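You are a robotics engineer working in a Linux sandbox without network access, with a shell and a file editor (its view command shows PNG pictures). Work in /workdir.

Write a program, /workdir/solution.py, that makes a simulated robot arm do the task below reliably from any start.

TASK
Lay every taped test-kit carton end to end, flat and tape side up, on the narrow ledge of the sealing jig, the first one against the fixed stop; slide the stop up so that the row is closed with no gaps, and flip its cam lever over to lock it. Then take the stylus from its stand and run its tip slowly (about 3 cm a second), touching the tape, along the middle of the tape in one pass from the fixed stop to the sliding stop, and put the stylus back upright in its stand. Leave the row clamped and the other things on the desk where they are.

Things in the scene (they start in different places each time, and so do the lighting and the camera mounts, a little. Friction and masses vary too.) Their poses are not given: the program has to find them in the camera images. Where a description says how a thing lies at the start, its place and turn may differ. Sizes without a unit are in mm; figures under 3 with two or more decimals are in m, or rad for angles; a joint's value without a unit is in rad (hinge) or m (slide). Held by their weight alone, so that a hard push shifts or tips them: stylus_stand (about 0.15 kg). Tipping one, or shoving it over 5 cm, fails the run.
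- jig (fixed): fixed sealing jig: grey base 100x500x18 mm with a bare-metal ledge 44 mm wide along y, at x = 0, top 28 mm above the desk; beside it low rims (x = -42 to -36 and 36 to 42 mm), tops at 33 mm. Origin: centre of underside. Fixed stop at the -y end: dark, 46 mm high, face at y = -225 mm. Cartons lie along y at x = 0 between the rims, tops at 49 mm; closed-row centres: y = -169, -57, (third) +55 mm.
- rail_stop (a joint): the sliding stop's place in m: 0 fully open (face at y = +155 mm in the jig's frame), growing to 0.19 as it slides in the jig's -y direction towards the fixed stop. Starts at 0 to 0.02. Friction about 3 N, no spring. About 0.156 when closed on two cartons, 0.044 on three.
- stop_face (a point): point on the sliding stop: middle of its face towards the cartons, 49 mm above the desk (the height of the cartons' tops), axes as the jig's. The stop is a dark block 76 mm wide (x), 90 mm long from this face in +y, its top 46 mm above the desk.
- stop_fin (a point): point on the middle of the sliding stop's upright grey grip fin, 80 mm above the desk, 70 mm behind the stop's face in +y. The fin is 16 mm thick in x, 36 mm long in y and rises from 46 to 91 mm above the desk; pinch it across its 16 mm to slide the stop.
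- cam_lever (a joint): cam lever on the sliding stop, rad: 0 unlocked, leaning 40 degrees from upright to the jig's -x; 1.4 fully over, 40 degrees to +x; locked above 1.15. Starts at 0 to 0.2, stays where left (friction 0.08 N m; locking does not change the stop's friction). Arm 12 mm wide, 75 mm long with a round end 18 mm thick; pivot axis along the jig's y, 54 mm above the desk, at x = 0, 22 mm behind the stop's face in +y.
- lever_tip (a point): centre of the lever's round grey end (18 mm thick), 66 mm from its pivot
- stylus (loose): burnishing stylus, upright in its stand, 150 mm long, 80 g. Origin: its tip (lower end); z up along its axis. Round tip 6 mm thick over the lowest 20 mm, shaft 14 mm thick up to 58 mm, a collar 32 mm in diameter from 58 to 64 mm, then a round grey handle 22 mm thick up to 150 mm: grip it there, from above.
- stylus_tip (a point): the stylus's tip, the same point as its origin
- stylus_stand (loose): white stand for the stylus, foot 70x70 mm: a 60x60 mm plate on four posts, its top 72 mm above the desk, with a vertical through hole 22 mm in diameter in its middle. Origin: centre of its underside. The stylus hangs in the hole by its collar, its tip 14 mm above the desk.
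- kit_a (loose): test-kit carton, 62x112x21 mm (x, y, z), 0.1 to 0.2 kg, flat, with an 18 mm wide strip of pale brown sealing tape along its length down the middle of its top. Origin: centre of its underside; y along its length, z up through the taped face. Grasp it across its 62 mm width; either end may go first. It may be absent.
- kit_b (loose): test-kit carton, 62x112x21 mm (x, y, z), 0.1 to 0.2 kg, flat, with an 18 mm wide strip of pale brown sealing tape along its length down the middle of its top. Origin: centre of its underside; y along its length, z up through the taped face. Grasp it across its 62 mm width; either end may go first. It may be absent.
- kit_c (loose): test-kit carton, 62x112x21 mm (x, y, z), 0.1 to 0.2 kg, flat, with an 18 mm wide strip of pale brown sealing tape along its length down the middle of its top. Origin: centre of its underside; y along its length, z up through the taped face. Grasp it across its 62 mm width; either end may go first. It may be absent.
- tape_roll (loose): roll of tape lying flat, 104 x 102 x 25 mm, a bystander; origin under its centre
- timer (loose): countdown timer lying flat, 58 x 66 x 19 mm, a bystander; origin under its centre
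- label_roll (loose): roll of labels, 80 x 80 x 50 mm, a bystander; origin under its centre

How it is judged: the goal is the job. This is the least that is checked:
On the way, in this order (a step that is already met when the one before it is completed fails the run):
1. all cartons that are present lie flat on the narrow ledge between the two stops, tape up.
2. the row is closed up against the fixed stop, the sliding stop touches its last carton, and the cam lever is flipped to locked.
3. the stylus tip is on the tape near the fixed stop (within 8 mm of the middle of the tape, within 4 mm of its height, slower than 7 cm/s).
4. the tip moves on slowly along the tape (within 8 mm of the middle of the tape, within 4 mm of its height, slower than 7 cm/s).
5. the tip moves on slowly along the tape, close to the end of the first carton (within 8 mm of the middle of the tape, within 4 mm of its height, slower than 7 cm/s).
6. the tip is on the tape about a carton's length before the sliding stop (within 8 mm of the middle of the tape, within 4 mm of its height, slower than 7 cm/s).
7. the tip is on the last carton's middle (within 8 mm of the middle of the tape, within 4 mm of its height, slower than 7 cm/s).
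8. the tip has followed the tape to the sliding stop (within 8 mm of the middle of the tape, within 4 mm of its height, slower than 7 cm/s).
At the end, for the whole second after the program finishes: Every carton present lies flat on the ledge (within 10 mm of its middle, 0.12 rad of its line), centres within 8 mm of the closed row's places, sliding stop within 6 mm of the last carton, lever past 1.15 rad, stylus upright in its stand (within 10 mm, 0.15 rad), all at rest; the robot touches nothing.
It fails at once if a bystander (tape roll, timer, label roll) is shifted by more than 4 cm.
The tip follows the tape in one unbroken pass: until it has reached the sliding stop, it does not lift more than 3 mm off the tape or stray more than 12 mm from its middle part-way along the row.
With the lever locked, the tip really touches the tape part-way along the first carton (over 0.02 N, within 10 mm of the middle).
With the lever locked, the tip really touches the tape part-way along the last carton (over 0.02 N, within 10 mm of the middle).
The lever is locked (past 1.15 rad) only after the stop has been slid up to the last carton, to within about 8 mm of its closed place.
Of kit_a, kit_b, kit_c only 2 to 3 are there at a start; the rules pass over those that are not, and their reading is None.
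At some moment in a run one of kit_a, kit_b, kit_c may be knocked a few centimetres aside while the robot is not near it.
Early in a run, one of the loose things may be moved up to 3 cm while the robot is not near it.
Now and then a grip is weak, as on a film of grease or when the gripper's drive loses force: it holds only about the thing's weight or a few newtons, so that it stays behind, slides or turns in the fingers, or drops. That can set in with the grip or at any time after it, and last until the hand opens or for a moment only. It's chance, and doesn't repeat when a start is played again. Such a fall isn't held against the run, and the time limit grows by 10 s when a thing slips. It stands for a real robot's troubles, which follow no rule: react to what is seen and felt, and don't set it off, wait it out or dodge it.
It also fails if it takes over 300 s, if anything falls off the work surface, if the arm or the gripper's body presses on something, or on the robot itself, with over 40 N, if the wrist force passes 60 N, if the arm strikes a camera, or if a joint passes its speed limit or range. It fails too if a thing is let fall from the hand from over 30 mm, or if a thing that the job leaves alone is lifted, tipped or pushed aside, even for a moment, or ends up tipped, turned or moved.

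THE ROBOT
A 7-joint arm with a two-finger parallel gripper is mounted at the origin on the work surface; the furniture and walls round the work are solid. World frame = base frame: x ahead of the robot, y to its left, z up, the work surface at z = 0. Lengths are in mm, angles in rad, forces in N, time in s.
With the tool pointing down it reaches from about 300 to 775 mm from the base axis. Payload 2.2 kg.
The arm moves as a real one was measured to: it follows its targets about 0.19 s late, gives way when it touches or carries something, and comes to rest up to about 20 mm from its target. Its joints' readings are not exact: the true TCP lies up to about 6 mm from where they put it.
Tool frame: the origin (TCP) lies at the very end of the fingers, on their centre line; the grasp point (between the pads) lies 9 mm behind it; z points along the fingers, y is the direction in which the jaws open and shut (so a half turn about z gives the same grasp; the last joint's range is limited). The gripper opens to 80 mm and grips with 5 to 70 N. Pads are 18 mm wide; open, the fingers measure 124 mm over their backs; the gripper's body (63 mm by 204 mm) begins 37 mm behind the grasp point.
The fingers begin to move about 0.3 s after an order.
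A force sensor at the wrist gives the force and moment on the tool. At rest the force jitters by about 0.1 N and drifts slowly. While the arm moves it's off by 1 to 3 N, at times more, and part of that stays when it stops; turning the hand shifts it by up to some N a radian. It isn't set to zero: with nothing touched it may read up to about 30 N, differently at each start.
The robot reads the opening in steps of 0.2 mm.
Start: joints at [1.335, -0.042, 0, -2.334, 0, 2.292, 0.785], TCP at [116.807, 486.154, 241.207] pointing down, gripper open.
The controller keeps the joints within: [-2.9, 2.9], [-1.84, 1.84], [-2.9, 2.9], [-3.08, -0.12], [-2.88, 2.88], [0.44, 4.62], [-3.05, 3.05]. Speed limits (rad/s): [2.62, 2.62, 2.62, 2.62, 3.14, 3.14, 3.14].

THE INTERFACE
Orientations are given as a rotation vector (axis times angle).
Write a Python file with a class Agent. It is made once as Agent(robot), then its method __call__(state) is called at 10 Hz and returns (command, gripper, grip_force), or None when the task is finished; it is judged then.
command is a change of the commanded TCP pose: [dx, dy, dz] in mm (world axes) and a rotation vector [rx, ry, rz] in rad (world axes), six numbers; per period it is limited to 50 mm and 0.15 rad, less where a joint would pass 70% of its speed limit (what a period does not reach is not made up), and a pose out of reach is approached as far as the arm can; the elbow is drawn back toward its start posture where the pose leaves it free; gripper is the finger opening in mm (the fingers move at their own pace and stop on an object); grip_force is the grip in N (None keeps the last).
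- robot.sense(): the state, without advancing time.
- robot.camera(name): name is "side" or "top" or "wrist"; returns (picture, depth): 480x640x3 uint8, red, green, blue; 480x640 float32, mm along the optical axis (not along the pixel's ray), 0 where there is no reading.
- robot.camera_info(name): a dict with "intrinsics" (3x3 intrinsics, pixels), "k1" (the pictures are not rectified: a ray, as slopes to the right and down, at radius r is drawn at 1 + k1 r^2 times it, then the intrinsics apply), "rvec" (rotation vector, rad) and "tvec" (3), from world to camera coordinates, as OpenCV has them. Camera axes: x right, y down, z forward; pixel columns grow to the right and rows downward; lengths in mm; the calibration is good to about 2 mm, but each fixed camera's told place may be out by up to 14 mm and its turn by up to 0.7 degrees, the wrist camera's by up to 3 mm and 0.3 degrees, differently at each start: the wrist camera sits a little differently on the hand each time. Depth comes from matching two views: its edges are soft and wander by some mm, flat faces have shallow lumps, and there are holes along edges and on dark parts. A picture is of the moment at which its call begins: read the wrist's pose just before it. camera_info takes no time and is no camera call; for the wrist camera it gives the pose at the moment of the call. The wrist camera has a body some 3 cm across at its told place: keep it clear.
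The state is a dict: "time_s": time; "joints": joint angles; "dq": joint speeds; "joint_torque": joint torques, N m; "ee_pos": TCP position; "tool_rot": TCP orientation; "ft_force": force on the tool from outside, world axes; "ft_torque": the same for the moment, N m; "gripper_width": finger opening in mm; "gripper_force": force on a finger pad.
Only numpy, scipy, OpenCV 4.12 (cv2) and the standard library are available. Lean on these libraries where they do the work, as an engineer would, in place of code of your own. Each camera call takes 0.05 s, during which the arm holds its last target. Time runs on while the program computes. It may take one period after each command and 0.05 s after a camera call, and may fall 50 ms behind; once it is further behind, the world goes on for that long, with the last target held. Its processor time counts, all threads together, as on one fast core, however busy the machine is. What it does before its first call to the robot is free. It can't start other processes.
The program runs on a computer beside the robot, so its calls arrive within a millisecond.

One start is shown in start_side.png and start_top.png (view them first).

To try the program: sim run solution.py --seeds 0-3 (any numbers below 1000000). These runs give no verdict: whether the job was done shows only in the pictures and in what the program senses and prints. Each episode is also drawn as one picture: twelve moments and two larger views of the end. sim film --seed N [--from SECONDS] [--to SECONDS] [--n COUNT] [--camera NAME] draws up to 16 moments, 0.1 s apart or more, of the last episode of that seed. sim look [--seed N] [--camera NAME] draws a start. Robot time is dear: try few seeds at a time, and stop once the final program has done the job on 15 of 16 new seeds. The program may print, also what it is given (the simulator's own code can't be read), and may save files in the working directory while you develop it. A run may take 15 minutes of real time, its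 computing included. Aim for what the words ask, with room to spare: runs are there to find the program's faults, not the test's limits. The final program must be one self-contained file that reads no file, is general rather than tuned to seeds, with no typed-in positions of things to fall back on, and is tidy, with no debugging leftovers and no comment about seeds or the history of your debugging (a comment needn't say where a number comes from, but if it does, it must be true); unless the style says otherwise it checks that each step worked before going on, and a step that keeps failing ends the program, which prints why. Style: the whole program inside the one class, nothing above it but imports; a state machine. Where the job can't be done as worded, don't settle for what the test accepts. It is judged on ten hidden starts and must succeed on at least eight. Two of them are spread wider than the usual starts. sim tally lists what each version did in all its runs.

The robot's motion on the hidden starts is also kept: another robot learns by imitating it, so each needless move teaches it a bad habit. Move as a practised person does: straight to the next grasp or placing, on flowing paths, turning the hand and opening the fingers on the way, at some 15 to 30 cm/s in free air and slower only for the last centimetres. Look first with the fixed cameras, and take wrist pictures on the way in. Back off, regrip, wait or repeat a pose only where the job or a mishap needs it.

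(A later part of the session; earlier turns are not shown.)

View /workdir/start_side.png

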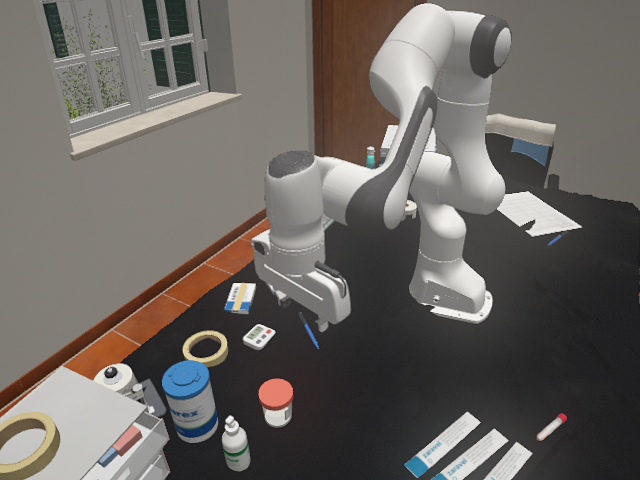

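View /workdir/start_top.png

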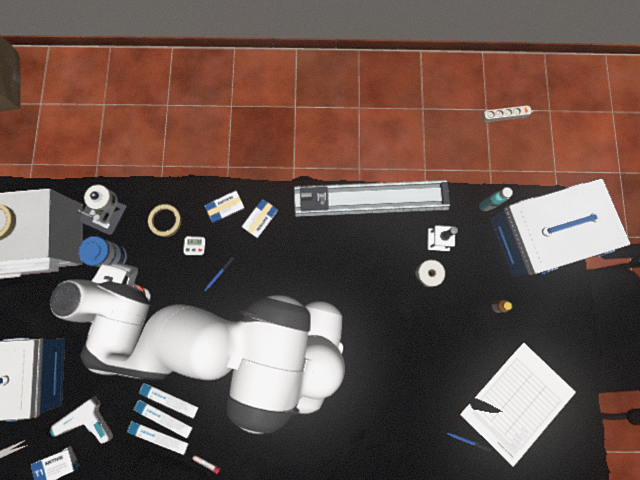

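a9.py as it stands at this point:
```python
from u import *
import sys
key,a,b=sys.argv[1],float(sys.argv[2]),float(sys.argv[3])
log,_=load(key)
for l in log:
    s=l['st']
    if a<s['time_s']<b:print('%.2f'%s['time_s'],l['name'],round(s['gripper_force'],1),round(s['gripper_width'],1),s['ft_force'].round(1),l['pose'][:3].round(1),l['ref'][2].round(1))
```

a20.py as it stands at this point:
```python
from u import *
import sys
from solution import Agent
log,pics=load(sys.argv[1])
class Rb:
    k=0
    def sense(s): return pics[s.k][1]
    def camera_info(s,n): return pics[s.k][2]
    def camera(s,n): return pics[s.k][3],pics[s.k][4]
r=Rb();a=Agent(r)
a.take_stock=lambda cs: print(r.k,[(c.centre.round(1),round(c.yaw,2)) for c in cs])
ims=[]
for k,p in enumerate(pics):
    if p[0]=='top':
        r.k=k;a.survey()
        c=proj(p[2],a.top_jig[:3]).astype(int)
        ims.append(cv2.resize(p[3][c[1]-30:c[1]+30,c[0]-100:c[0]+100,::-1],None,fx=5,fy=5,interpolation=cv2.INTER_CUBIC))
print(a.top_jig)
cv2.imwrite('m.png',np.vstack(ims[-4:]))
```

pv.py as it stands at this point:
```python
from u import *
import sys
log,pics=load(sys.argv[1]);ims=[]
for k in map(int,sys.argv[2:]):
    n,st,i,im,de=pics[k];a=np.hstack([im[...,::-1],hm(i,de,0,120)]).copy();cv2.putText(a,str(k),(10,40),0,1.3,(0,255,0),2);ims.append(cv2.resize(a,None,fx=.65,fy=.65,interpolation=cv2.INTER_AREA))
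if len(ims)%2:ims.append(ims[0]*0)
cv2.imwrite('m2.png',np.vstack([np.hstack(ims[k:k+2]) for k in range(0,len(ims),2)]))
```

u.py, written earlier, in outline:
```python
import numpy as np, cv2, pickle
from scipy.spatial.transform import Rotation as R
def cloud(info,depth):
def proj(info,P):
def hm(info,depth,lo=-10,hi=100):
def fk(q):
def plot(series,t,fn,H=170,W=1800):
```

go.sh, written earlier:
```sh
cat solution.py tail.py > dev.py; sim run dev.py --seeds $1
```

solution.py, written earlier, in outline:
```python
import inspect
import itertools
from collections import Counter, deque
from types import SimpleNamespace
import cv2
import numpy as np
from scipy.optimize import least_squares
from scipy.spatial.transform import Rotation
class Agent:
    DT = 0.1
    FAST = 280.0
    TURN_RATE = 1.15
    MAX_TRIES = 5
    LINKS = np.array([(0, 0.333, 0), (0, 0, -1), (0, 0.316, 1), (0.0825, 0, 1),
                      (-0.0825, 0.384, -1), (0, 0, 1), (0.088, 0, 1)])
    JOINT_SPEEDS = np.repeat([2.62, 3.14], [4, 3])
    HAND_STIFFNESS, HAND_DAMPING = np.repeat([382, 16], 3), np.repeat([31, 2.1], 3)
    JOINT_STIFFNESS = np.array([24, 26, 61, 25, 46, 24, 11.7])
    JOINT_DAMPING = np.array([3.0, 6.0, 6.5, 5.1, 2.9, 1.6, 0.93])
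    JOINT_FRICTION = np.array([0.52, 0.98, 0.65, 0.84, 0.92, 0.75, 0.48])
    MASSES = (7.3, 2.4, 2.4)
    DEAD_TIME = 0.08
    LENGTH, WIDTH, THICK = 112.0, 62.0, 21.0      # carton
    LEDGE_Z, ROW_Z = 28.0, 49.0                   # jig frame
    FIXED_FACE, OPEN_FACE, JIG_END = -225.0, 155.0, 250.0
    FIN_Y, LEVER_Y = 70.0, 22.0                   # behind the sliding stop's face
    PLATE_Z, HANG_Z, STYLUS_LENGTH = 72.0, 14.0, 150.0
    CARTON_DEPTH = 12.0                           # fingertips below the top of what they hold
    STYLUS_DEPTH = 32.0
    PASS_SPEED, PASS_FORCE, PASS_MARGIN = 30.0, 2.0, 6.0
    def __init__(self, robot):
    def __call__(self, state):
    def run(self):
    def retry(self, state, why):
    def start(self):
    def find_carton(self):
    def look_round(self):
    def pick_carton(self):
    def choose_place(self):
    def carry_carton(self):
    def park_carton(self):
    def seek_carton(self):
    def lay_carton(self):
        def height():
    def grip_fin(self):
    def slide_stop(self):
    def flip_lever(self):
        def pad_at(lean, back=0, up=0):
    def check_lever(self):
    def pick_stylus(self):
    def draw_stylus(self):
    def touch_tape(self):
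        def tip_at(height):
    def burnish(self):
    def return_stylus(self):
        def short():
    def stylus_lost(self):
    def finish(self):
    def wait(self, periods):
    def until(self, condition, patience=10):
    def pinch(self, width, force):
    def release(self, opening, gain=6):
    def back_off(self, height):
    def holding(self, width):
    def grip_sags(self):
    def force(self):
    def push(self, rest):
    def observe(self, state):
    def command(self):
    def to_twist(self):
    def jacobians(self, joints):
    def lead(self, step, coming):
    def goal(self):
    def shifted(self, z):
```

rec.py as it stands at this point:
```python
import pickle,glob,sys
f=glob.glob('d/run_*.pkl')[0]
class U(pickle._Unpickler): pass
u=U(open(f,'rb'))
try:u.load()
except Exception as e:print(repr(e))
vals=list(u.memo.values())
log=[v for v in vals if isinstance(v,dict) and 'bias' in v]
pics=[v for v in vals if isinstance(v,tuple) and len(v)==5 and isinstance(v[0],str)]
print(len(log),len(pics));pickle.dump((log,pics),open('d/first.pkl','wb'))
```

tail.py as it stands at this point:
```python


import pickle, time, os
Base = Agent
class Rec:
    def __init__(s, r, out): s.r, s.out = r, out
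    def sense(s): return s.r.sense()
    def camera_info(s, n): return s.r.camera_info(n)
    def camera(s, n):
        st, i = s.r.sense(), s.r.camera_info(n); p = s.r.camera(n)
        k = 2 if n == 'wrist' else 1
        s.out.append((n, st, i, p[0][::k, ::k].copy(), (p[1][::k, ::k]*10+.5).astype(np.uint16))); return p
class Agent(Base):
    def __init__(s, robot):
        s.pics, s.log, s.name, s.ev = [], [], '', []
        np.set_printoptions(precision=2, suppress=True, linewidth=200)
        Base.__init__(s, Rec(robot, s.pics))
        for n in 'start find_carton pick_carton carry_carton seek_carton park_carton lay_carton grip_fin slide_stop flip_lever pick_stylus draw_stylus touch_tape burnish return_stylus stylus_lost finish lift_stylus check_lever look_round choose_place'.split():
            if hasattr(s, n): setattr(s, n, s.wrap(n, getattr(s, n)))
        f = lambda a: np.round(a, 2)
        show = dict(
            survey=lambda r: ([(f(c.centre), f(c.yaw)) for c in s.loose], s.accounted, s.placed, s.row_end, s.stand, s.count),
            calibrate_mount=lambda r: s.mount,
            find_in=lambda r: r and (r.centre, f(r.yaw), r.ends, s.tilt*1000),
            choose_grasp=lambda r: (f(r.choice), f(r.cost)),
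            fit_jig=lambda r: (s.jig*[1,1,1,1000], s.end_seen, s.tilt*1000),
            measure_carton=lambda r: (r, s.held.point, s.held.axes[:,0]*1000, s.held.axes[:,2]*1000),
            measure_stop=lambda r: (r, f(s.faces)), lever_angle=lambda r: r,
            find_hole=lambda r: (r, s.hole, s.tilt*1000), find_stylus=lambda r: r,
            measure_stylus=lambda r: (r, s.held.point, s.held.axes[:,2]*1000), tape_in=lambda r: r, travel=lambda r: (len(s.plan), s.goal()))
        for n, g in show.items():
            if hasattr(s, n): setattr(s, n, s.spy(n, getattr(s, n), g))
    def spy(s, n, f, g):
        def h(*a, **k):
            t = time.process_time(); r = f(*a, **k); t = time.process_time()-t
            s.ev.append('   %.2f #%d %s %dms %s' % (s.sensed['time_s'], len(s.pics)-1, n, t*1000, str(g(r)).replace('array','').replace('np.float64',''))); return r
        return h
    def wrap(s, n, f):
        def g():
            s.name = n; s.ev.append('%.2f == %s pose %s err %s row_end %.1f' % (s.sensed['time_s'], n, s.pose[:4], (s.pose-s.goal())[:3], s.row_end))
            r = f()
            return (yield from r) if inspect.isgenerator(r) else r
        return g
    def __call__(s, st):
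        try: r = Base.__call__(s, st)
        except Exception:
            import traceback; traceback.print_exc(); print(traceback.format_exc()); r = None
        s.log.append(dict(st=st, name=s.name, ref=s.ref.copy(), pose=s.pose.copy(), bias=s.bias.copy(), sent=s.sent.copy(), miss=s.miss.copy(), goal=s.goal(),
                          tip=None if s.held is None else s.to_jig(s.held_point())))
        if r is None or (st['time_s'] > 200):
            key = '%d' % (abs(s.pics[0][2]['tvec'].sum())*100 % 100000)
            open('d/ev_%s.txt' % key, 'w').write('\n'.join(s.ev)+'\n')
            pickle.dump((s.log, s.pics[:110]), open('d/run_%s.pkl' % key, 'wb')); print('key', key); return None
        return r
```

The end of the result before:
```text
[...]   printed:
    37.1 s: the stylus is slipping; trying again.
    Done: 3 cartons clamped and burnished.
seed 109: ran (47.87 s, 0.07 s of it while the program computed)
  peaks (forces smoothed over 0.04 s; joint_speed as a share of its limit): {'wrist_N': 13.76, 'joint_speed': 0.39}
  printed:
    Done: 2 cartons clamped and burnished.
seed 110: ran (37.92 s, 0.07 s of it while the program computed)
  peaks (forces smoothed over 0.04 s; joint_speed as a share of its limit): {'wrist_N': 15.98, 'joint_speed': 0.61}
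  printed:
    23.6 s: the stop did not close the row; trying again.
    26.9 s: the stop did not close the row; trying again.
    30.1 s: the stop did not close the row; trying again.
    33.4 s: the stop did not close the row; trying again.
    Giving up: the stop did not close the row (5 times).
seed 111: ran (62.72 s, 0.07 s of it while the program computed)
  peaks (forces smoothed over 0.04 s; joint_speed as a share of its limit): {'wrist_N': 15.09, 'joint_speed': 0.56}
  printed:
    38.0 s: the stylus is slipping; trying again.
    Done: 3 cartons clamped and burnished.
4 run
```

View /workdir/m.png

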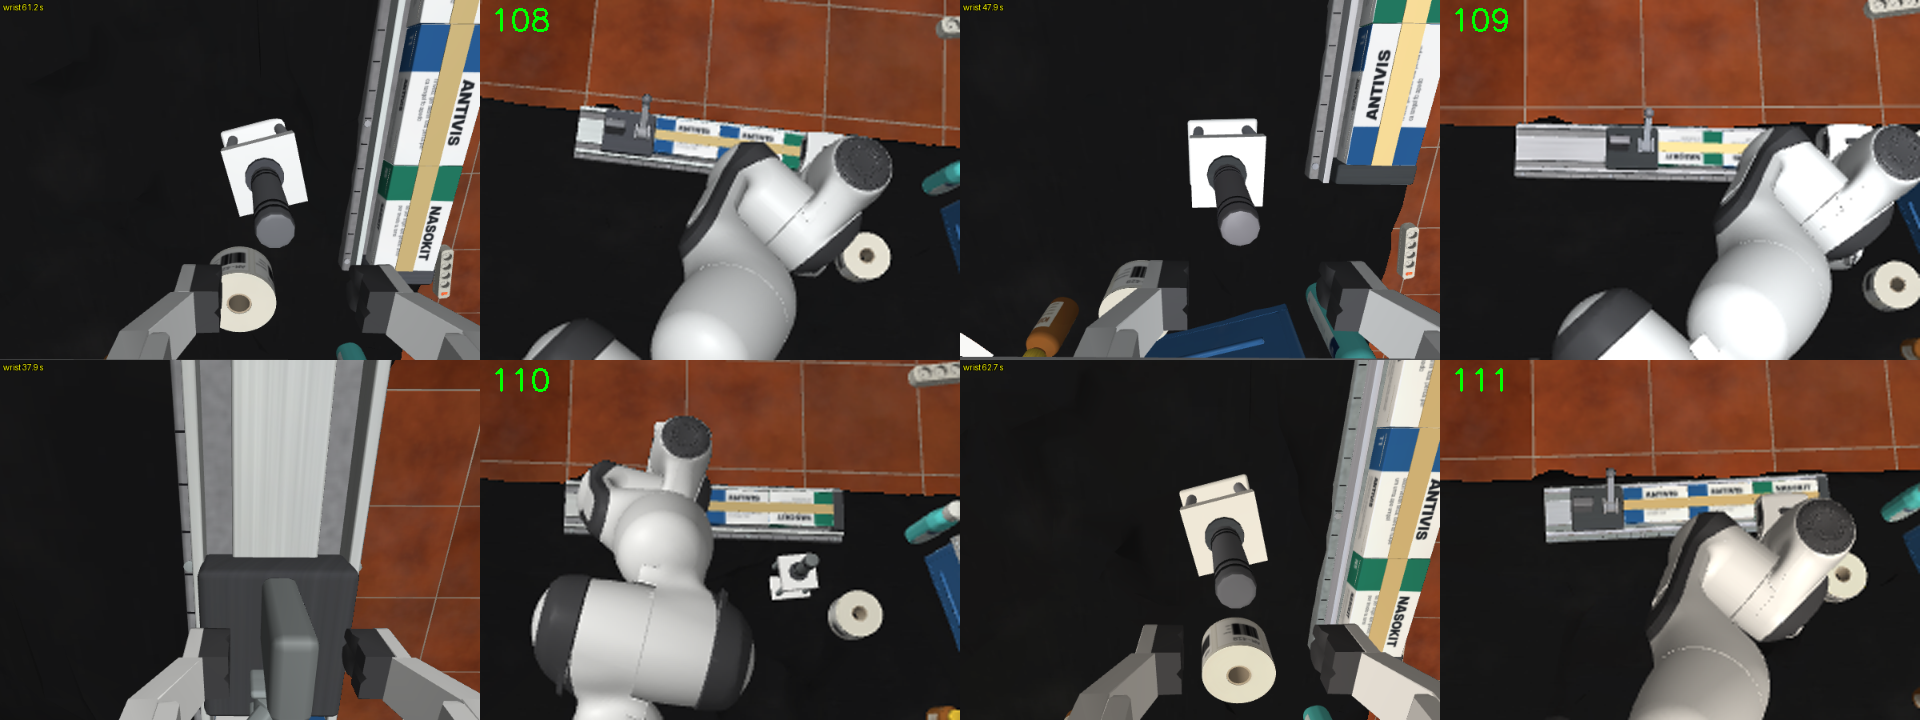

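```bash
cd /workdir && sh go.sh 110,111 | tee /tmp/o.txt; set -- $(grep -o 'key [0-9]*' /tmp/o.txt | cut -d' ' -f2); grep "==\|fit_jig\|measure_stop\|mount" d/ev_$1.txt | cut -c1-170; echo; sed -n '/== grip_fin/,/== burnish/p' d/ev_$2.txt | cut -c1-190
```

```text
seed 110: ran (64.36 s, 0.06 s of it while the program computed)
  peaks (forces smoothed over 0.04 s; joint_speed as a share of its limit): {'wrist_N': 15.71, 'joint_speed': 0.61}
  printed:
    18.0 s: something lies in the carton's place; trying again.
    26.5 s: the stop did not close the row; trying again.
    29.9 s: the stop did not close the row; trying again.
    33.3 s: the stop did not close the row; trying again.
    36.6 s: the stop did not close the row; trying again.
    Done: 2 cartons clamped and burnished.
    key 68624
seed 111: ran (59.42 s, 0.12 s of it while the program computed)
  peaks (forces smoothed over 0.04 s; joint_speed as a share of its limit): {'wrist_N': 14.76, 'joint_speed': 0.56}
  printed:
    Done: 3 cartons clamped and burnished.
    key 71338
seed 110 drawn, picture: /workdir/pics/film_31_110.png
seed 111 drawn, picture: /workdir/pics/film_31_111.png
2 run
0.00 == start pose [116.74 485.81 238.32   1.33] err [0. 0. 0.] row_end -225.0
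   0.00 #1 calibrate_mount 3ms [ 1.13 -0.01  1.  ]
0.00 == pick_carton pose [116.74 485.81 238.32   1.33] err [0. 0. 0.] row_end -225.0
4.96 == choose_place pose [439.41 302.55  11.13   2.65] err [-0.52  3.27 -0.22] row_end -225.0
4.96 == carry_carton pose [439.41 302.55  11.13   2.65] err [-0.52  3.27 -0.22] row_end -225.0
   5.51 #5 fit_jig 0ms (([ 489.23, -168.68,    0.  ,    2.03]), False, ([15.07,  2.87,  0.  ]))
   6.76 #6 fit_jig 23ms (([ 486.46, -182.82,    0.34,    3.13]), True, ([15.07,  2.87, -4.73]))
   7.91 #7 fit_jig 19ms (([ 482.97, -182.83,    1.14,   -7.22]), True, ([ 18.8 ,   4.67, -11.64]))
   8.06 #8 fit_jig 23ms (([ 483.19, -182.83,    1.1 ,   -6.86]), True, ([ 18.56,   4.81, -14.28]))
8.21 == lay_carton pose [ 485.06 -344.8    63.15    1.56] err [3.   0.81 1.56] row_end -225.0
9.81 == find_carton pose [ 482.31 -348.8    40.02    1.57] err [0.31 3.48 1.93] row_end -111.2
9.81 == pick_carton pose [ 482.31 -348.8    40.02    1.57] err [0.31 3.48 1.93] row_end -111.2
14.16 == choose_place pose [408.5  153.69  10.22   1.02] err [ 0.46 -0.28 -0.52] row_end -111.2
14.16 == carry_carton pose [408.5  153.69  10.22   1.02] err [ 0.46 -0.28 -0.52] row_end -111.2
   14.61 #13 fit_jig 0ms (([ 483.19, -182.83,    1.1 ,   -6.86]), True, ([  8.78,  13.42, -14.28]))
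   16.36 #14 fit_jig 15ms (([ 485.14, -182.85,    1.82,  -10.83]), True, ([  7.95,   9.69, -18.85]))
   16.51 #15 fit_jig 21ms (([ 485.85, -182.86,    1.84,  -11.14]), True, ([  6.75,   9.47, -19.81]))
16.66 == lay_carton pose [ 482.35 -235.71   61.82    1.56] err [-2.99 -1.7   0.43] row_end -111.2
17.96 == look_round pose [ 486.98 -234.64   69.69    1.55] err [ 1.93 -0.55 -6.6 ] row_end -111.2
17.96 == choose_place pose [ 486.98 -234.64   69.69    1.55] err [ 1.93 -0.55 -6.6 ] row_end -111.2
17.96 == carry_carton pose [ 486.98 -234.64   69.69    1.55] err [ 1.93 -0.55 -6.6 ] row_end -111.2
   18.51 #17 fit_jig 23ms (([ 485.9 , -182.86,    1.89,  -10.95]), True, ([  7.04,  10.26, -20.52]))
   18.66 #18 fit_jig 19ms (([ 486.19, -182.86,    1.85,  -11.12]), True, ([  6.38,  10.11, -20.16]))
   18.81 #19 fit_jig 25ms (([ 486.19, -182.86,    1.87,  -11.12]), True, ([  6.78,  10.66, -20.16]))
18.96 == lay_carton pose [ 485.28 -228.26   60.53    1.56] err [-0.34  2.14 -0.57] row_end -111.2
20.86 == find_carton pose [ 486.66 -236.28   39.69    1.56] err [1.17 6.56 2.08] row_end 2.9
20.86 == grip_fin pose [ 486.66 -236.28   39.69    1.56] err [1.17 6.56 2.08] row_end 2.9
   22.31 #21 fit_jig 19ms (([ 485.64, -182.85,    1.43,   -7.48]), True, ([  9.96,   9.96, -17.38]))
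   22.31 #21 measure_stop 3ms (True, ([143.37]))
   22.56 #22 fit_jig 19ms (([ 485.66, -182.85,    1.42,   -6.56]), True, ([ 10.23,   9.3 , -18.37]))
   22.56 #22 measure_stop 4ms (True, ([144.26]))
24.01 == slide_stop pose [487.16  34.5   73.03   1.57] err [ 0.07  0.1  -1.39] row_end 2.9
   26.06 #24 measure_stop 3ms (True, ([6.15]))
26.51 == grip_fin pose [ 486.72 -104.72   73.14    1.57] err [ 0.13  0.1  -0.  ] row_end 2.9
   26.81 #25 fit_jig 19ms (([ 485.7 , -182.85,    1.51,   -6.29]), True, ([  9.37,   9.87, -18.6 ]))
   26.81 #25 measure_stop 3ms (True, ([6.44]))
   26.96 #26 fit_jig 23ms (([ 485.7 , -182.85,    1.48,   -6.29]), True, ([  9.32,  10.96, -18.6 ]))
   26.96 #26 measure_stop 0ms (True, ([6.12]))
28.41 == slide_stop pose [ 486.71 -103.85   73.98    1.56] err [ 0.51 -0.11 -0.5 ] row_end 2.9
   29.46 #28 measure_stop 4ms (True, ([6.02]))
29.91 == grip_fin pose [ 486.66 -104.43   74.01    1.57] err [ 0.05 -0.06 -0.04] row_end 2.9
   30.21 #29 fit_jig 23ms (([ 485.7 , -182.85,    1.53,   -6.29]), True, ([  9.23,  10.4 , -18.6 ]))
   30.21 #29 measure_stop 4ms (True, ([6.44]))
   30.36 #30 fit_jig 23ms (([ 485.7 , -182.85,    1.44,   -6.29]), True, ([  9.37,   9.58, -18.6 ]))
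   30.36 #30 measure_stop 0ms (True, ([5.97]))
31.81 == slide_stop pose [ 486.7  -103.83   73.88    1.56] err [ 0.5   0.05 -0.56] row_end 2.9
   32.86 #32 measure_stop 3ms (True, ([6.02]))
33.31 == grip_fin pose [ 486.65 -104.41   73.93    1.57] err [ 0.06 -0.07 -0.04] row_end 2.9
   33.61 #33 fit_jig 19ms (([ 485.75, -182.85,    1.57,   -6.01]), True, ([  9.93,   9.91, -18.86]))
   33.61 #33 measure_stop 0ms (True, ([6.42]))
   33.76 #34 fit_jig 19ms (([ 485.81, -182.85,    1.5 ,   -5.69]), True, ([ 10.06,  10.02, -19.16]))
   33.76 #34 measure_stop 0ms (True, ([6.36]))
35.11 == slide_stop pose [ 486.7  -103.5    73.74    1.56] err [ 0.43 -0.01 -0.76] row_end 2.9
   36.16 #36 measure_stop 4ms (True, ([6.04]))
36.61 == grip_fin pose [ 486.65 -104.     73.67    1.57] err [ 0.02  0.02 -0.12] row_end 2.9
   36.91 #37 fit_jig 23ms (([ 485.87, -182.86,    1.53,   -5.4 ]), True, ([  9.73,  10.16, -19.43]))
   36.91 #37 measure_stop 4ms (True, ([6.4]))
   37.06 #38 fit_jig 19ms (([ 485.81, -182.85,    1.49,   -5.72]), True, ([ 10.06,  10.  , -19.13]))
   37.06 #38 measure_stop 3ms (True, ([6.04]))
38.41 == slide_stop pose [ 486.66 -103.62   73.75    1.56] err [ 0.4   0.19 -0.75] row_end 2.9
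   39.36 #40 measure_stop 3ms (True, ([5.95]))
39.36 == flip_lever pose [ 486.63 -104.11   73.82    1.57] err [0. 0. 0.] row_end 2.9
43.81 == check_lever pose [ 557.69 -163.26  118.17    1.56] err [ 10.24  -1.05 -33.  ] row_end 2.9
43.81 == pick_stylus pose [ 557.69 -163.26  118.17    1.56] err [ 10.24  -1.05 -33.  ] row_end 2.9
47.36 == draw_stylus pose [ 363.91 -331.46  132.57    1.57] err [-0.07  0.49 -0.71] row_end 2.9
48.46 == touch_tape pose [ 364.31 -332.25  196.6     1.57] err [  0.33  -0.3  -14.67] row_end 2.9
50.71 == burnish pose [ 482.59 -400.48  167.46    1.57] err [-0.09  0.06  1.32] row_end 2.9
58.46 == return_stylus pose [ 486.2  -186.45  167.18    1.57] err [0. 0. 0.] row_end 2.9
62.21 == finish pose [ 363.81 -331.66  132.54    1.56] err [ 0.24 -0.27 -0.5 ] row_end 2.9

24.97 == grip_fin pose [ 471.7  -167.58   38.11    1.57] err [1.45 3.2  1.5 ] row_end 112.4
   24.97 #23 travel 11ms (16, ([466.74,  19.68, 104.38,   1.59,   0.  ,  -0.  ]))
   26.12 #24 fit_jig 19ms (([ 471.2 , -198.28,    1.61,   17.76]), True, ([  8.64,   8.28, -21.42]))
   26.12 #24 measure_stop 3ms (True, ([153.84]))
   26.57 #25 fit_jig 15ms (([ 471.2 , -198.28,    1.61,   17.76]), True, ([  8.64,   8.28, -21.42]))
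   26.57 #25 measure_stop 4ms (True, ([154.86]))
   28.02 #26 survey 47ms ([], True, 3, (114.41015822341825), ([-161.31,  -80.86]), 3)
28.02 == slide_stop pose [467.54  29.73  73.48   1.59] err [ 0.39  0.18 -1.13] row_end 114.4
   29.37 #27 measure_stop 3ms (True, ([114.23]))
29.37 == flip_lever pose [468.32 -11.67  73.49   1.59] err [0. 0. 0.] row_end 114.4
33.72 == check_lever pose [540.74 -67.08 118.34   1.59] err [ 10.4   -2.87 -32.94] row_end 114.4
   33.72 #28 lever_angle 3ms 1.382669081608392
33.72 == pick_stylus pose [540.74 -67.08 118.34   1.59] err [ 10.4   -2.87 -32.94] row_end 114.4
   33.72 #28 travel 11ms (22, ([ 311.35, -281.99,  187.61,    1.59,    0.  ,    0.  ]))
   35.47 #29 find_hole 3ms (True, ([ 310.7 , -284.56,   73.4 ]), ([ 12.12,   8.75, -21.42]))
   35.47 #29 find_stylus 4ms None
   35.92 #30 find_hole 3ms (True, ([ 311.31, -285.11,   73.37]), ([ 13.97,   9.22, -21.42]))
   35.92 #30 find_stylus 3ms [ 311.18 -284.39  165.05]
37.67 == draw_stylus pose [ 310.99 -284.04  132.61    1.59] err [-0.19  0.35 -0.44] row_end 114.4
   38.77 #31 measure_stylus 15ms (True, ([ -1.06,   0.94, 117.1 ]), ([  -0.26,   -7.43, -999.97]))
38.77 == touch_tape pose [ 311.35 -284.38  196.47    1.59] err [  0.16   0.01 -14.58] row_end 114.4
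   40.12 #32 measure_stylus 11ms (True, ([ -1.23,   1.36, 117.14]), ([   1.3 ,  -12.79, -999.92]))
   40.12 #32 tape_in 0ms [-1.56 49.78]
   40.47 #33 measure_stylus 11ms (True, ([ -1.06,   1.14, 117.17]), ([  -0.14,  -10.69, -999.94]))
   40.47 #33 tape_in 3ms [-1.35 49.96]
41.32 == burnish pose [ 473.71 -416.14  167.78    1.59] err [-0.12  0.05  1.23] row_end 114.4
```

```bash
cd /workdir && python3 a9.py 68624 16.3 20.9; sed -n 1,62p d/ev_68624.txt | cut -c1-200; python3 a20.py 68624 | head; python3 pv.py 68624 6 8 15 21
```

View /workdir/m2.png

```text
16.36 carry_carton 35.0 62.3 [-3.4 -0.8 -2.6] [ 479.5 -224.7   88.2] 67.1
16.51 carry_carton 35.0 62.3 [-2.6 -0.6 -2.7] [ 481.  -235.1   69.8] 62.3
16.66 lay_carton 35.0 62.3 [-2.5 -0.4 -2.1] [ 482.4 -235.7   61.8] 61.3
16.76 lay_carton 35.0 62.3 [-2.7  0.  -2.2] [ 482.9 -235.9   61.1] 61.4
16.86 lay_carton 35.0 62.3 [-3.   0.3 -2.1] [ 483.8 -236.3   61.7] 61.4
16.96 lay_carton 35.0 62.3 [-2.9  0.1 -2.2] [ 484.2 -236.3   62. ] 61.4
17.06 lay_carton 35.0 62.3 [-3.   0.1 -2.4] [ 484.3 -236.1   61.9] 61.4
17.16 lay_carton 35.0 62.3 [-3.1 -0.1 -2.4] [ 484.5 -235.7   62. ] 60.7
17.26 lay_carton 35.0 62.3 [-3.  -0.1 -2.3] [ 484.7 -235.3   61.9] 58.4
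17.36 lay_carton 35.0 62.3 [-3.9 -1.  -2.1] [ 484.6 -235.    61. ] 54.3
17.46 lay_carton 35.0 62.3 [-4.6  1.2  2.4] [ 484.6 -234.5   58.2] 49.6
17.56 lay_carton 35.0 62.3 [-5.1  1.7  3.2] [ 485.  -234.1   56.3] 58.8
17.66 lay_carton 35.0 62.3 [-3.8  0.9  1.3] [ 485.2 -233.7   54.2] 66.3
17.76 lay_carton 35.0 62.3 [-3.   0.3 -3.3] [ 485.7 -233.7   56.4] 73.8
17.86 lay_carton 35.0 62.3 [-2.5 -0.4 -2.3] [ 486.3 -234.2   63.2] 76.3
17.96 carry_carton 35.0 62.3 [-2.8 -0.1 -2.4] [ 487.  -234.6   69.7] 75.3
18.11 carry_carton 35.0 62.3 [-3.   0.1 -1.8] [ 487.1 -234.7   73.8] 71.5
18.21 carry_carton 35.0 62.3 [-2.9 -0.6 -1.8] [ 486.4 -234.    73.3] 66.1
18.31 carry_carton 35.0 62.3 [-3.5 -0.3 -1.5] [ 485.3 -232.5   71.1] 62.4
18.41 carry_carton 35.0 62.3 [-3.4 -1.  -1.3] [ 485.1 -231.4   67.3] 61.4
18.51 carry_carton 35.0 62.3 [-3.4 -0.1 -2.2] [ 484.8 -230.8   64.2] 61.4
18.66 carry_carton 35.0 62.3 [-3.  -0.2 -2.6] [ 484.5 -230.6   61.8] 61.3
18.81 carry_carton 35.0 62.3 [-2.8 -0.1 -2.9] [ 484.9 -228.5   60.7] 61.1
18.96 lay_carton 35.0 62.3 [-3.  -1.1 -2.6] [ 485.3 -228.3   60.5] 61.1
19.06 lay_carton 35.0 62.3 [-3.2 -0.5 -3. ] [ 485.6 -228.2   60.7] 61.1
19.16 lay_carton 35.0 62.3 [-3.1  0.1 -2.9] [ 486.  -228.    60.9] 61.1
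19.26 lay_carton 35.0 62.3 [-3.1 -0.2 -2.8] [ 486.3 -228.5   61.2] 61.1
19.36 lay_carton 35.0 62.3 [-3.   0.2 -2.6] [ 486.4 -228.6   61.3] 60.5
19.46 lay_carton 35.0 62.3 [-3.   0.3 -2.7] [ 486.4 -228.7   61.3] 58.1
19.56 lay_carton 35.0 62.3 [-3.   0.  -2.8] [ 485.9 -228.9   60.3] 54.1
19.66 lay_carton 35.0 62.3 [-3.5 -0.2 -2.5] [ 485.7 -229.4   57.4] 49.4
19.76 lay_carton 35.0 62.3 [-3.1 -0.4 -2.4] [ 485.8 -229.7   53.1] 44.7
19.86 lay_carton 35.0 62.3 [-3.4  0.6 -2.4] [ 485.8 -229.7   48.1] 40.6
19.96 lay_carton 35.0 62.3 [-3.2  0.4 -2.7] [ 485.8 -229.6   43.4] 38.3
20.06 lay_carton 35.0 62.3 [-2.4  0.1 -2. ] [ 485.9 -229.6   39.9] 37.6
20.16 lay_carton 35.0 62.3 [-3.4  0.5 -1.7] [ 486.1 -229.9   38.9] 37.6
20.26 lay_carton 35.0 62.3 [-3.3  0.7 -2.2] [ 486.3 -231.3   39.1] 37.6
20.36 lay_carton 35.0 62.3 [-3.9  3.   0. ] [ 486.2 -233.6   39. ] 37.6
20.46 lay_carton 35.0 62.3 [-3.6  4.5 -0.1] [ 486.3 -233.6   39. ] 37.6
20.56 lay_carton 35.0 62.3 [-3.4  4.6 -0.8] [ 486.3 -233.6   39. ] 37.6
20.66 lay_carton 35.0 62.3 [-3.3  4.9 -1. ] [ 486.2 -233.7   39. ] 37.6
20.76 lay_carton 35.0 62.3 [-3.3  5.2 -0.7] [ 486.2 -233.7   39. ] 37.6
20.86 grip_fin 0.0 68.5 [-2.6 -0.3 -1.4] [ 486.7 -236.3   39.7] 39.2
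0.00 == start pose [116.74 485.81 238.32   1.33] err [0. 0. 0.] row_end -225.0
   0.00 #0 survey 124ms ([(([-77.34, 323.44,  21.  ]), (1.01)), (([-47.11, 469.26,  21.  ]), (2.63))], True, 0, -225.0, ([-118.92, -157.23]), 2)
   0.00 #1 calibrate_mount 3ms [ 1.13 -0.01  1.  ]
0.00 == pick_carton pose [116.74 485.81 238.32   1.33] err [0. 0. 0.] row_end -225.0
   0.00 #1 choose_grasp 8ms (([ 1.01, 12.  ,  0.3 , 78.  ]), (9.49))
   0.00 #1 choose_grasp 4ms (([ 2.63,  0.  , -0.3 , 78.  ]), (7.38))
   0.00 #1 travel 8ms (19, ([420.55, 304.17,  55.8 ,   2.63,  -0.3 ,  -0.  ]))
   2.16 #2 find_in 4ms (([441.16, 300.49,  22.09]), (2.65), 1, ([11.24,  2.29,  0.  ]))
   2.16 #2 choose_grasp 0ms (([ 2.65,  0.  , -0.3 , 78.  ]), (7.44))
   2.81 #3 find_in 7ms (([439.93, 299.28,  21.55]), (2.65), 1, ([15.07,  2.87,  0.  ]))
   2.81 #3 choose_grasp 4ms (([ 2.65,  0.  , -0.3 , 78.  ]), (7.45))
   4.96 #4 survey 38ms ([], False, 0, -225.0, ([-118.02, -157.51]), 2)
4.96 == choose_place pose [439.41 302.55  11.13   2.65] err [-0.52  3.27 -0.22] row_end -225.0
4.96 == carry_carton pose [439.41 302.55  11.13   2.65] err [-0.52  3.27 -0.22] row_end -225.0
   4.96 #4 travel 35ms (31, ([ 489.54, -323.68,   60.8 ,    1.57,   -0.3 ,    0.  ]))
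   5.51 #5 fit_jig 0ms (([ 489.23, -168.68,    0.  ,    2.03]), False, ([15.07,  2.87,  0.  ]))
   5.51 #5 measure_carton 12ms (np.True_, ([  1.9 ,  -0.  , -10.48]), ([956.36,   1.31, 292.19]), ([ 292.19,   -0.92, -956.36]))
   6.76 #6 fit_jig 23ms (([ 486.46, -182.82,    0.34,    3.13]), True, ([15.07,  2.87, -4.73]))
   6.76 #6 measure_carton 8ms (np.True_, ([  1.93,   0.01, -10.47]), ([956.59,   0.32, 291.44]), ([ 291.44,   -0.94, -956.59]))
   7.91 #7 fit_jig 19ms (([ 482.97, -182.83,    1.14,   -7.22]), True, ([ 18.8 ,   4.67, -11.64]))
   7.91 #7 measure_carton 7ms (np.True_, ([  1.89,  -0.03, -10.41]), ([956.44,   1.21, 291.91]), ([ 291.91,   -0.33, -956.44]))
   8.06 #8 fit_jig 23ms (([ 483.19, -182.83,    1.1 ,   -6.86]), True, ([ 18.56,   4.81, -14.28]))
   8.06 #8 measure_carton 11ms (np.True_, ([  1.9 ,   0.01, -10.41]), ([956.49,   0.8 , 291.75]), ([ 291.75,   -0.89, -956.49]))
8.21 == lay_carton pose [ 485.06 -344.8    63.15    1.56] err [3.   0.81 1.56] row_end -225.0
9.81 == find_carton pose [ 482.31 -348.8    40.02    1.57] err [0.31 3.48 1.93] row_end -111.2
   9.81 #9 survey 44ms ([(([-76.75, 323.52,  21.  ]), (1.01))], False, 1, (-111.23583274266636), ([-118.02, -157.51]), 2)
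9.81 == pick_carton pose [ 482.31 -348.8    40.02    1.57] err [0.31 3.48 1.93] row_end -111.2
   9.81 #9 choose_grasp 3ms (([ 1.  ,  0.  ,  0.15, 78.  ]), (3.79))
   9.81 #9 travel 23ms (28, ([408.66, 141.21,  56.  ,   1.  ,   0.15,   0.  ]))
   12.16 #10 find_in 6ms (([407.89, 153.98,  22.15]), (1.01), 1, ([ 11.61,  10.05, -14.28]))
   12.16 #10 choose_grasp 0ms (([ 1.01,  0.  ,  0.15, 78.  ]), (3.75))
   12.51 #11 find_in 3ms (([408.04, 153.98,  21.84]), (1.02), 2, ([  8.78,  13.42, -14.28]))
   12.51 #11 choose_grasp 0ms (([ 1.02,  0.  ,  0.15, 78.  ]), (3.74))
   14.16 #12 survey 42ms ([], True, 1, (-111.23583274266636), ([-119.11, -156.79]), 2)
14.16 == choose_place pose [408.5  153.69  10.22   1.02] err [ 0.46 -0.28 -0.52] row_end -111.2
14.16 == carry_carton pose [408.5  153.69  10.22   1.02] err [ 0.46 -0.28 -0.52] row_end -111.2
   14.16 #12 travel 31ms (24, ([ 482.85, -233.07,   61.  ,    1.56,    0.15,   -0.  ]))
   14.61 #13 fit_jig 0ms (([ 483.19, -182.83,    1.1 ,   -6.86]), True, ([  8.78,  13.42, -14.28]))
   14.61 #13 measure_carton 11ms (np.True_, ([ -0.86,   0.12, -11.51]), ([ 987.36,   -2.94, -158.49]), ([-158.48,    4.71, -987.35]))
   16.36 #14 fit_jig 15ms (([ 485.14, -182.85,    1.82,  -10.83]), True, ([  7.95,   9.69, -18.85]))
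   16.36 #14 measure_carton 7ms (np.True_, ([ -0.85,   0.08, -11.48]), ([ 987.34,   -3.58, -158.6 ]), ([-158.59,    4.35, -987.34]))
   16.51 #15 fit_jig 21ms (([ 485.85, -182.86,    1.84,  -11.14]), True, ([  6.75,   9.47, -19.81]))
   16.51 #15 measure_carton 7ms (np.True_, ([ -0.89,  -0.  , -11.45]), ([ 987.43,   -3.01, -158.01]), ([-157.99,    5.35, -987.43]))
16.66 == lay_carton pose [ 482.35 -235.71   61.82    1.56] err [-2.99 -1.7   0.43] row_end -111.2
   17.96 #16 survey 42ms ([], True, 1, (-111.23583274266636), ([-118.88, -157.27]), 2)
17.96 == look_round pose [ 486.98 -234.64   69.69    1.55] err [ 1.93 -0.55 -6.6 ] row_end -111.2
17.96 == choose_place pose [ 486.98 -234.64   69.69    1.55] err [ 1.93 -0.55 -6.6 ] row_end -111.2
17.96 == carry_carton pose [ 486.98 -234.64   69.69    1.55] err [ 1.93 -0.55 -6.6 ] row_end -111.2
   17.96 #16 travel 0ms (5, ([ 485.37, -231.02,   61.39,    1.56,    0.16,   -0.01]))
   18.51 #17 fit_jig 23ms (([ 485.9 , -182.86,    1.89,  -10.95]), True, ([  7.04,  10.26, -20.52]))
   18.51 #17 measure_carton 7ms (np.True_, ([ -0.6 ,   0.04, -11.73]), ([997.04,   2.25, -76.81]), ([ -76.82,    3.26, -997.04]))
   18.66 #18 fit_jig 19ms (([ 486.19, -182.86,    1.85,  -11.12]), True, ([  6.38,  10.11, -20.16]))
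   18.66 #18 measure_carton 4ms (np.True_, ([ -0.61,   0.07, -11.76]), ([997.06,   2.14, -76.63]), ([ -76.64,    4.46, -997.05]))
   18.81 #19 fit_jig 25ms (([ 486.19, -182.86,    1.87,  -11.12]), True, ([  6.78,  10.66, -20.16]))
   18.81 #19 measure_carton 7ms (np.True_, ([ -0.59,   0.07, -11.75]), ([997.06,   2.12, -76.65]), ([ -76.66,    2.65, -997.05]))
18.96 == lay_carton pose [ 485.28 -228.26   60.53    1.56] err [-0.34  2.14 -0.57] row_end -111.2
20.86 == find_carton pose [ 486.66 -236.28   39.69    1.56] err [1.17 6.56 2.08] row_end 2.9
   20.86 #20 survey 43ms ([], False, 2, (2.932934453983833), ([-118.11, -156.1 ]), 2)
20.86 == grip_fin pose [ 486.66 -236.28   39.69    1.56] err [1.17 6.56 2.08] row_end 2.9
   20.86 #20 travel 15ms (19, ([488.62,  35.13, 104.87,   1.56,   0.  ,   0.  ]))
   22.31 #21 fit_jig 19ms (([ 485.64, -182.85,    1.43,   -7.48]), True, ([  9.96,   9.96, -17.38]))
   22.31 #21 measure_stop 3ms (True, ([143.37]))
0 [(array([-47. , 469.2,  21. ]), np.float64(2.63)), (array([-77.2, 323.3,  21. ]), np.float64(1.01))]
4 []
9 [(array([-76.7, 323.4,  21. ]), np.float64(1.01))]
12 [(array([  -1.3, -171.8,   49. ]), np.float64(1.6))]
16 [(array([  -1.3, -173.6,   49. ]), np.float64(1.6))]
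20 [(array([  -0.9, -178. ,   49. ]), np.float64(1.57))]
23 [(array([  -0.6, -171.2,   49. ]), np.float64(1.57)), (array([ -0.3, -59.2,  49. ]), np.float64(1.57))]
27 [(array([  -0.8, -172.7,   49. ]), np.float64(1.56)), (array([  0.1, -60.7,  49. ]), np.float64(1.56))]
31 [(array([  -0.6, -172.7,   49. ]), np.float64(1.57)), (array([ -0.3, -60.7,  49. ]), np.float64(1.57))]
35 [(array([  -0.6, -172.7,   49. ]), np.float64(1.57)), (array([ -0.3, -60.7,  49. ]), np.float64(1.57))]
```

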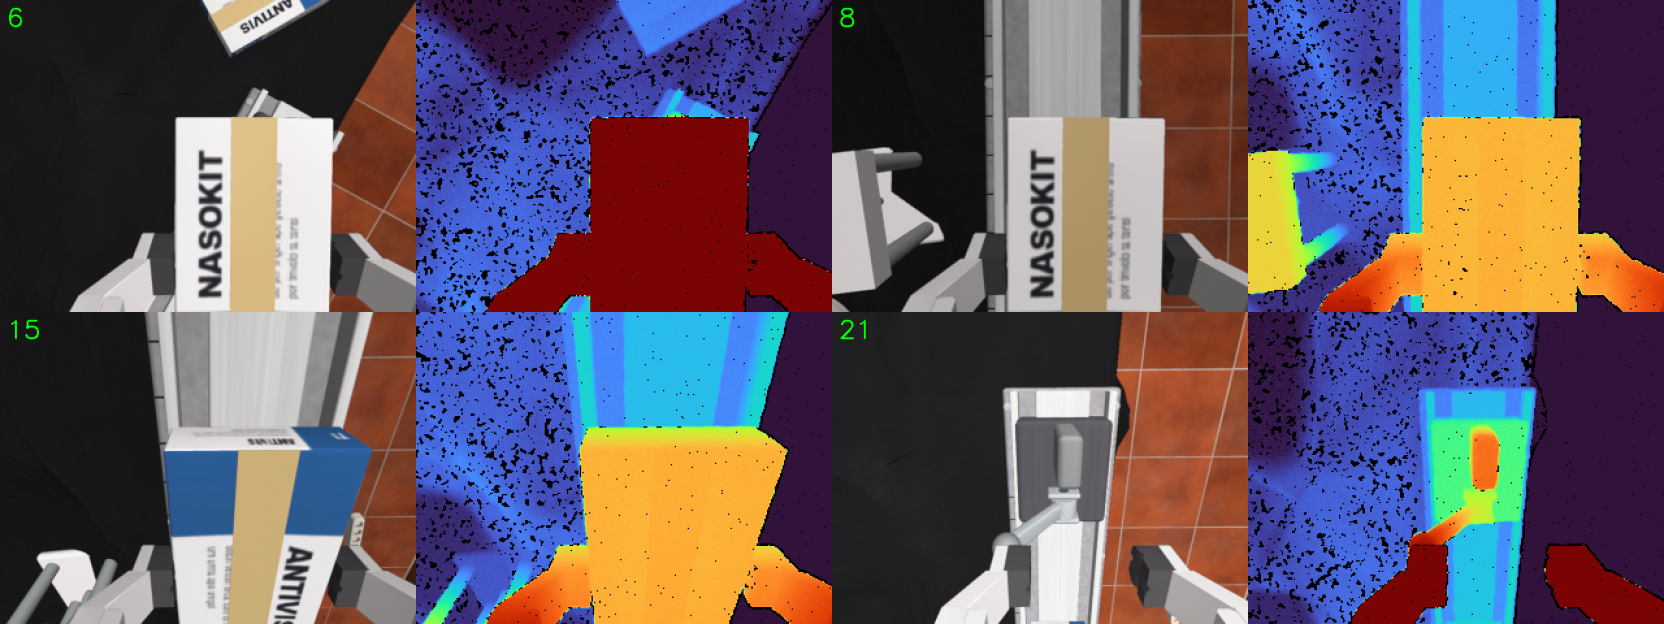

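```bash
cd /workdir && for f in d/ev_*.txt; do echo "$f: $(grep -A1 '== slide_stop' $f | grep measure_stop | head -1 | awk '{print $NF}') open: $(grep measure_stop $f | sed -n 2p | awk '{print $NF}') rows: $(grep '== find_carton' $f | awk '{print $NF}' | tr '\n' ' ')"; done; cat > a22.py <<'E'
from u import *
import glob
for f in sorted(glob.glob('d/run_*.pkl')):
    log,_=pickle.load(open(f,'rb'));out=[]
    for k in range(1,len(log)):
        if log[k-1]['name']=='lay_carton' and log[k]['name']!='lay_carton' and log[k-1]['tip'] is not None:
            seg=[l for l in log[k-16:k] if l['tip'] is not None]
            F=np.array([l['st']['ft_force'][1] for l in seg])
            out.append((round(float((seg[-1]['tip'][1]+169+56)%112-56),1), round(float(F[-1]-F[:5].mean()),1)))
    b=[l['tip'][1] for l in log if l['name']=='burnish' and l['tip'] is not None]
    print(f,out,np.round([b[0],b[-1]],1) if b else '')
E
python3 a22.py
```

```text
d/ev_68273.txt: ([17.2])) open: ([142.64])) rows: -112.6 
d/ev_68624.txt: ([6.15])) open: ([144.26])) rows: -111.2 2.9 
d/ev_68653.txt: ([2.17])) open: ([149.2])) rows: -113.0 
d/ev_69166.txt: ([115.48])) open: ([138.67])) rows: -113.0 0.2 
d/ev_71338.txt: ([114.23])) open: ([154.86])) rows: -113.0 -0.8 112.4 
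d/ev_71793.txt: ([114.33])) open: ([140.34])) rows: -113.0 -0.8 
d/ev_71815.txt: ([115.46])) open: ([142.84])) rows: -112.5 0.7 
d/ev_71820.txt: ([115.27])) open: ([157.28])) rows: -113.0 0.1 
d/ev_72649.txt: ([1.74])) open: ([142.42])) rows: -113.0 
d/ev_74996.txt: ([114.27])) open: ([139.61])) rows: -113.0 -1.0 
d/ev_75394.txt: ([113.92])) open: ([150.91])) rows: -113.0 -113.0 -1.0 
d/ev_77038.txt: ([113.67])) open: ([153.61])) rows: -113.0 -1.0 -1.0 111.0 
d/run_68273.pkl [(1.1, 0.7), (2.1, 3.6)] [-219.2   -8.6]
d/run_68624.pkl [(3.2, 2.1), (6.6, 0.6), (6.5, 5.1)] [-218.9   -8.6]
d/run_69166.pkl [(1.0, 4.2), (2.1, 3.8), (3.0, 4.3)] [-219.8  103.4]
d/run_71338.pkl [(-0.3, 1.4), (0.9, 1.1), (2.0, 2.1)] [-218.9  102.2]
d/run_71793.pkl [(-0.1, 4.1), (1.1, 2.5), (1.9, 3.2)] [-219.8  103. ]
d/run_71815.pkl [(1.3, 4.0), (2.6, 4.8)] [-219.1  102.3]
d/run_71820.pkl [(0.6, 3.3), (2.1, 3.1), (2.5, 3.5)] [-218.5  102.2]
d/run_72649.pkl [(0.2, 4.3), (1.7, 4.0)] [-220.1   -9. ]
d/run_74996.pkl [(-0.1, 2.9), (0.1, 1.7), (2.0, 2.8)] [-216.3  106.5]
d/run_75394.pkl [(-0.5, 1.0), (0.6, 2.7), (0.9, 2.0)] [-218.6  101.8]
d/run_77038.pkl [(0.1, 2.1), (6.2, 1.1), (0.4, 1.5), (0.2, 1.7)] [-219.2  102.9]
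```

```bash
cd /workdir && cat > a23.py <<'E'
from u import *
import glob,re
from solution import Agent
for f in sorted(glob.glob('d/run_*.pkl')):
  key=f[6:-4];log,pics=load(key);ev=open('d/ev_%s.txt'%key).read().split('\n')
  num=lambda l:[float(x) for x in re.findall(r'-?\d+\.\d*',l.split('ms',1)[1])]
  class Rb:
    k=0
    def sense(s): return pics[s.k][1]
    def camera_info(s,n): return pics[s.k][2]
    def camera(s,n): return pics[s.k][3],pics[s.k][4]
  r=Rb();a=Agent(r);out=[]
  for l in ev:
    if 'calibrate_mount' in l: a.mount=np.array(num(l))
    if ' fit_jig' in l: v=num(l);a.jig=np.array(v[:4])/[1,1,1,1000];a.tilt=np.array(v[4:7])/1000
    if ' find_hole' in l and len(num(l))==6: a.tilt=np.array(num(l)[3:])/1000
    if ' measure_stop' in l: face=num(l)[0]
    if ' lever_angle' in l:
        r.k=int(re.search(r'#(\d+)',l)[1]);view=a.look();x,y,z=a.to_jig(view.world[view.tool[...,2]>2]).T
        knob=(abs(y-face-22)<16)&(abs(np.hypot(x,z-54)-66)<9)&(z>100)
        out.append(('knob-face',round(np.mean(np.percentile(y[knob],[2,98]))-face,1),'face',face))
    if ' tape_in' in l:
        r.k=int(re.search(r'#(\d+)',l)[1])
        if r.k>=len(pics): continue
        view=a.look();p=a.to_jig(view.world[view.tape&np.isfinite(view.world[...,2])]);p=p[(abs(p[:,0])<12)&(abs(p[:,2]-49)<4)]
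        if len(p)>100:
            lo,hi=np.percentile(p[:,1],[.3,99.7])
            if lo<-215: out.append(('lo',round(lo,1)))
            if abs(hi-face)<10: out.append(('hi',round(hi,1)))
  print(key,str(out).replace('np.float64',''))
E
python3 a23.py
```

```text
68273 [('knob-face', (20.6), 'face', 2.27), ('lo', (-225.0)), ('lo', (-225.4)), ('lo', (-221.2)), ('hi', (-0.4)), ('hi', (-1.0)), ('lo', (-226.1)), ('hi', (-0.4)), ('hi', (-0.6)), ('hi', (0.1)), ('hi', (-0.1))]
68624 [('knob-face', (21.4), 'face', 5.95), ('lo', (-223.5)), ('lo', (-223.7)), ('hi', (4.3)), ('hi', (3.5)), ('lo', (-219.5)), ('hi', (3.4)), ('lo', (-218.5)), ('hi', (3.5)), ('hi', (4.0))]
69166 [('knob-face', (20.7), 'face', 115.48), ('lo', (-225.2)), ('lo', (-224.8)), ('lo', (-218.7)), ('lo', (-225.1)), ('lo', (-219.6)), ('hi', (108.4)), ('hi', (113.4)), ('hi', (113.1)), ('hi', (112.7)), ('hi', (113.1)), ('hi', (113.0))]
71338 [('knob-face', (21.4), 'face', 114.23), ('lo', (-225.8)), ('lo', (-227.0)), ('lo', (-215.5)), ('lo', (-221.9)), ('lo', (-224.9)), ('lo', (-221.3)), ('hi', (108.1)), ('hi', (111.9)), ('hi', (110.8)), ('hi', (111.9)), ('hi', (111.5)), ('hi', (111.8))]
71793 [('knob-face', (21.3), 'face', 114.33), ('lo', (-226.3)), ('lo', (-227.4)), ('lo', (-221.1)), ('lo', (-225.7)), ('lo', (-219.8)), ('hi', (109.2)), ('hi', (112.3)), ('hi', (111.4)), ('hi', (111.8)), ('hi', (111.8)), ('hi', (111.7))]
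71815 [('knob-face', (21.7), 'face', 115.46), ('lo', (-225.7)), ('lo', (-224.8)), ('lo', (-218.4)), ('lo', (-222.5)), ('hi', (114.4)), ('hi', (114.3)), ('hi', (114.0)), ('hi', (113.9)), ('hi', (114.3))]
71820 [('knob-face', (21.6), 'face', 115.27), ('lo', (-227.0)), ('lo', (-225.7)), ('lo', (-215.7)), ('lo', (-217.5)), ('lo', (-221.7)), ('lo', (-219.0)), ('hi', (108.5)), ('hi', (113.4)), ('hi', (112.5)), ('hi', (113.1)), ('hi', (113.4)), ('hi', (114.2))]
72649 [('knob-face', (21.5), 'face', 1.74), ('lo', (-221.4)), ('lo', (-225.5)), ('lo', (-223.1)), ('hi', (-0.0)), ('hi', (0.5)), ('lo', (-224.6)), ('hi', (-0.3)), ('lo', (-217.1)), ('hi', (0.3)), ('hi', (-0.0))]
74996 [('knob-face', (21.5), 'face', 114.27), ('lo', (-227.3)), ('lo', (-227.0)), ('lo', (-223.8)), ('lo', (-224.6)), ('hi', (112.4)), ('hi', (111.3)), ('hi', (110.9)), ('hi', (111.4)), ('hi', (111.8)), ('hi', (111.6))]
75394 [('knob-face', (21.0), 'face', 113.92), ('lo', (-226.6)), ('lo', (-227.5)), ('lo', (-215.3)), ('lo', (-222.0)), ('lo', (-228.5)), ('lo', (-221.3)), ('hi', (106.4)), ('hi', (110.9)), ('hi', (110.8)), ('hi', (110.8)), ('hi', (111.4)), ('hi', (111.2))]
77038 [('knob-face', (20.9), 'face', 113.67), ('lo', (-228.6)), ('lo', (-228.0)), ('lo', (-221.7)), ('lo', (-225.4)), ('hi', (106.1)), ('hi', (111.0)), ('hi', (111.3)), ('hi', (111.2)), ('hi', (111.1)), ('hi', (111.6))]
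```

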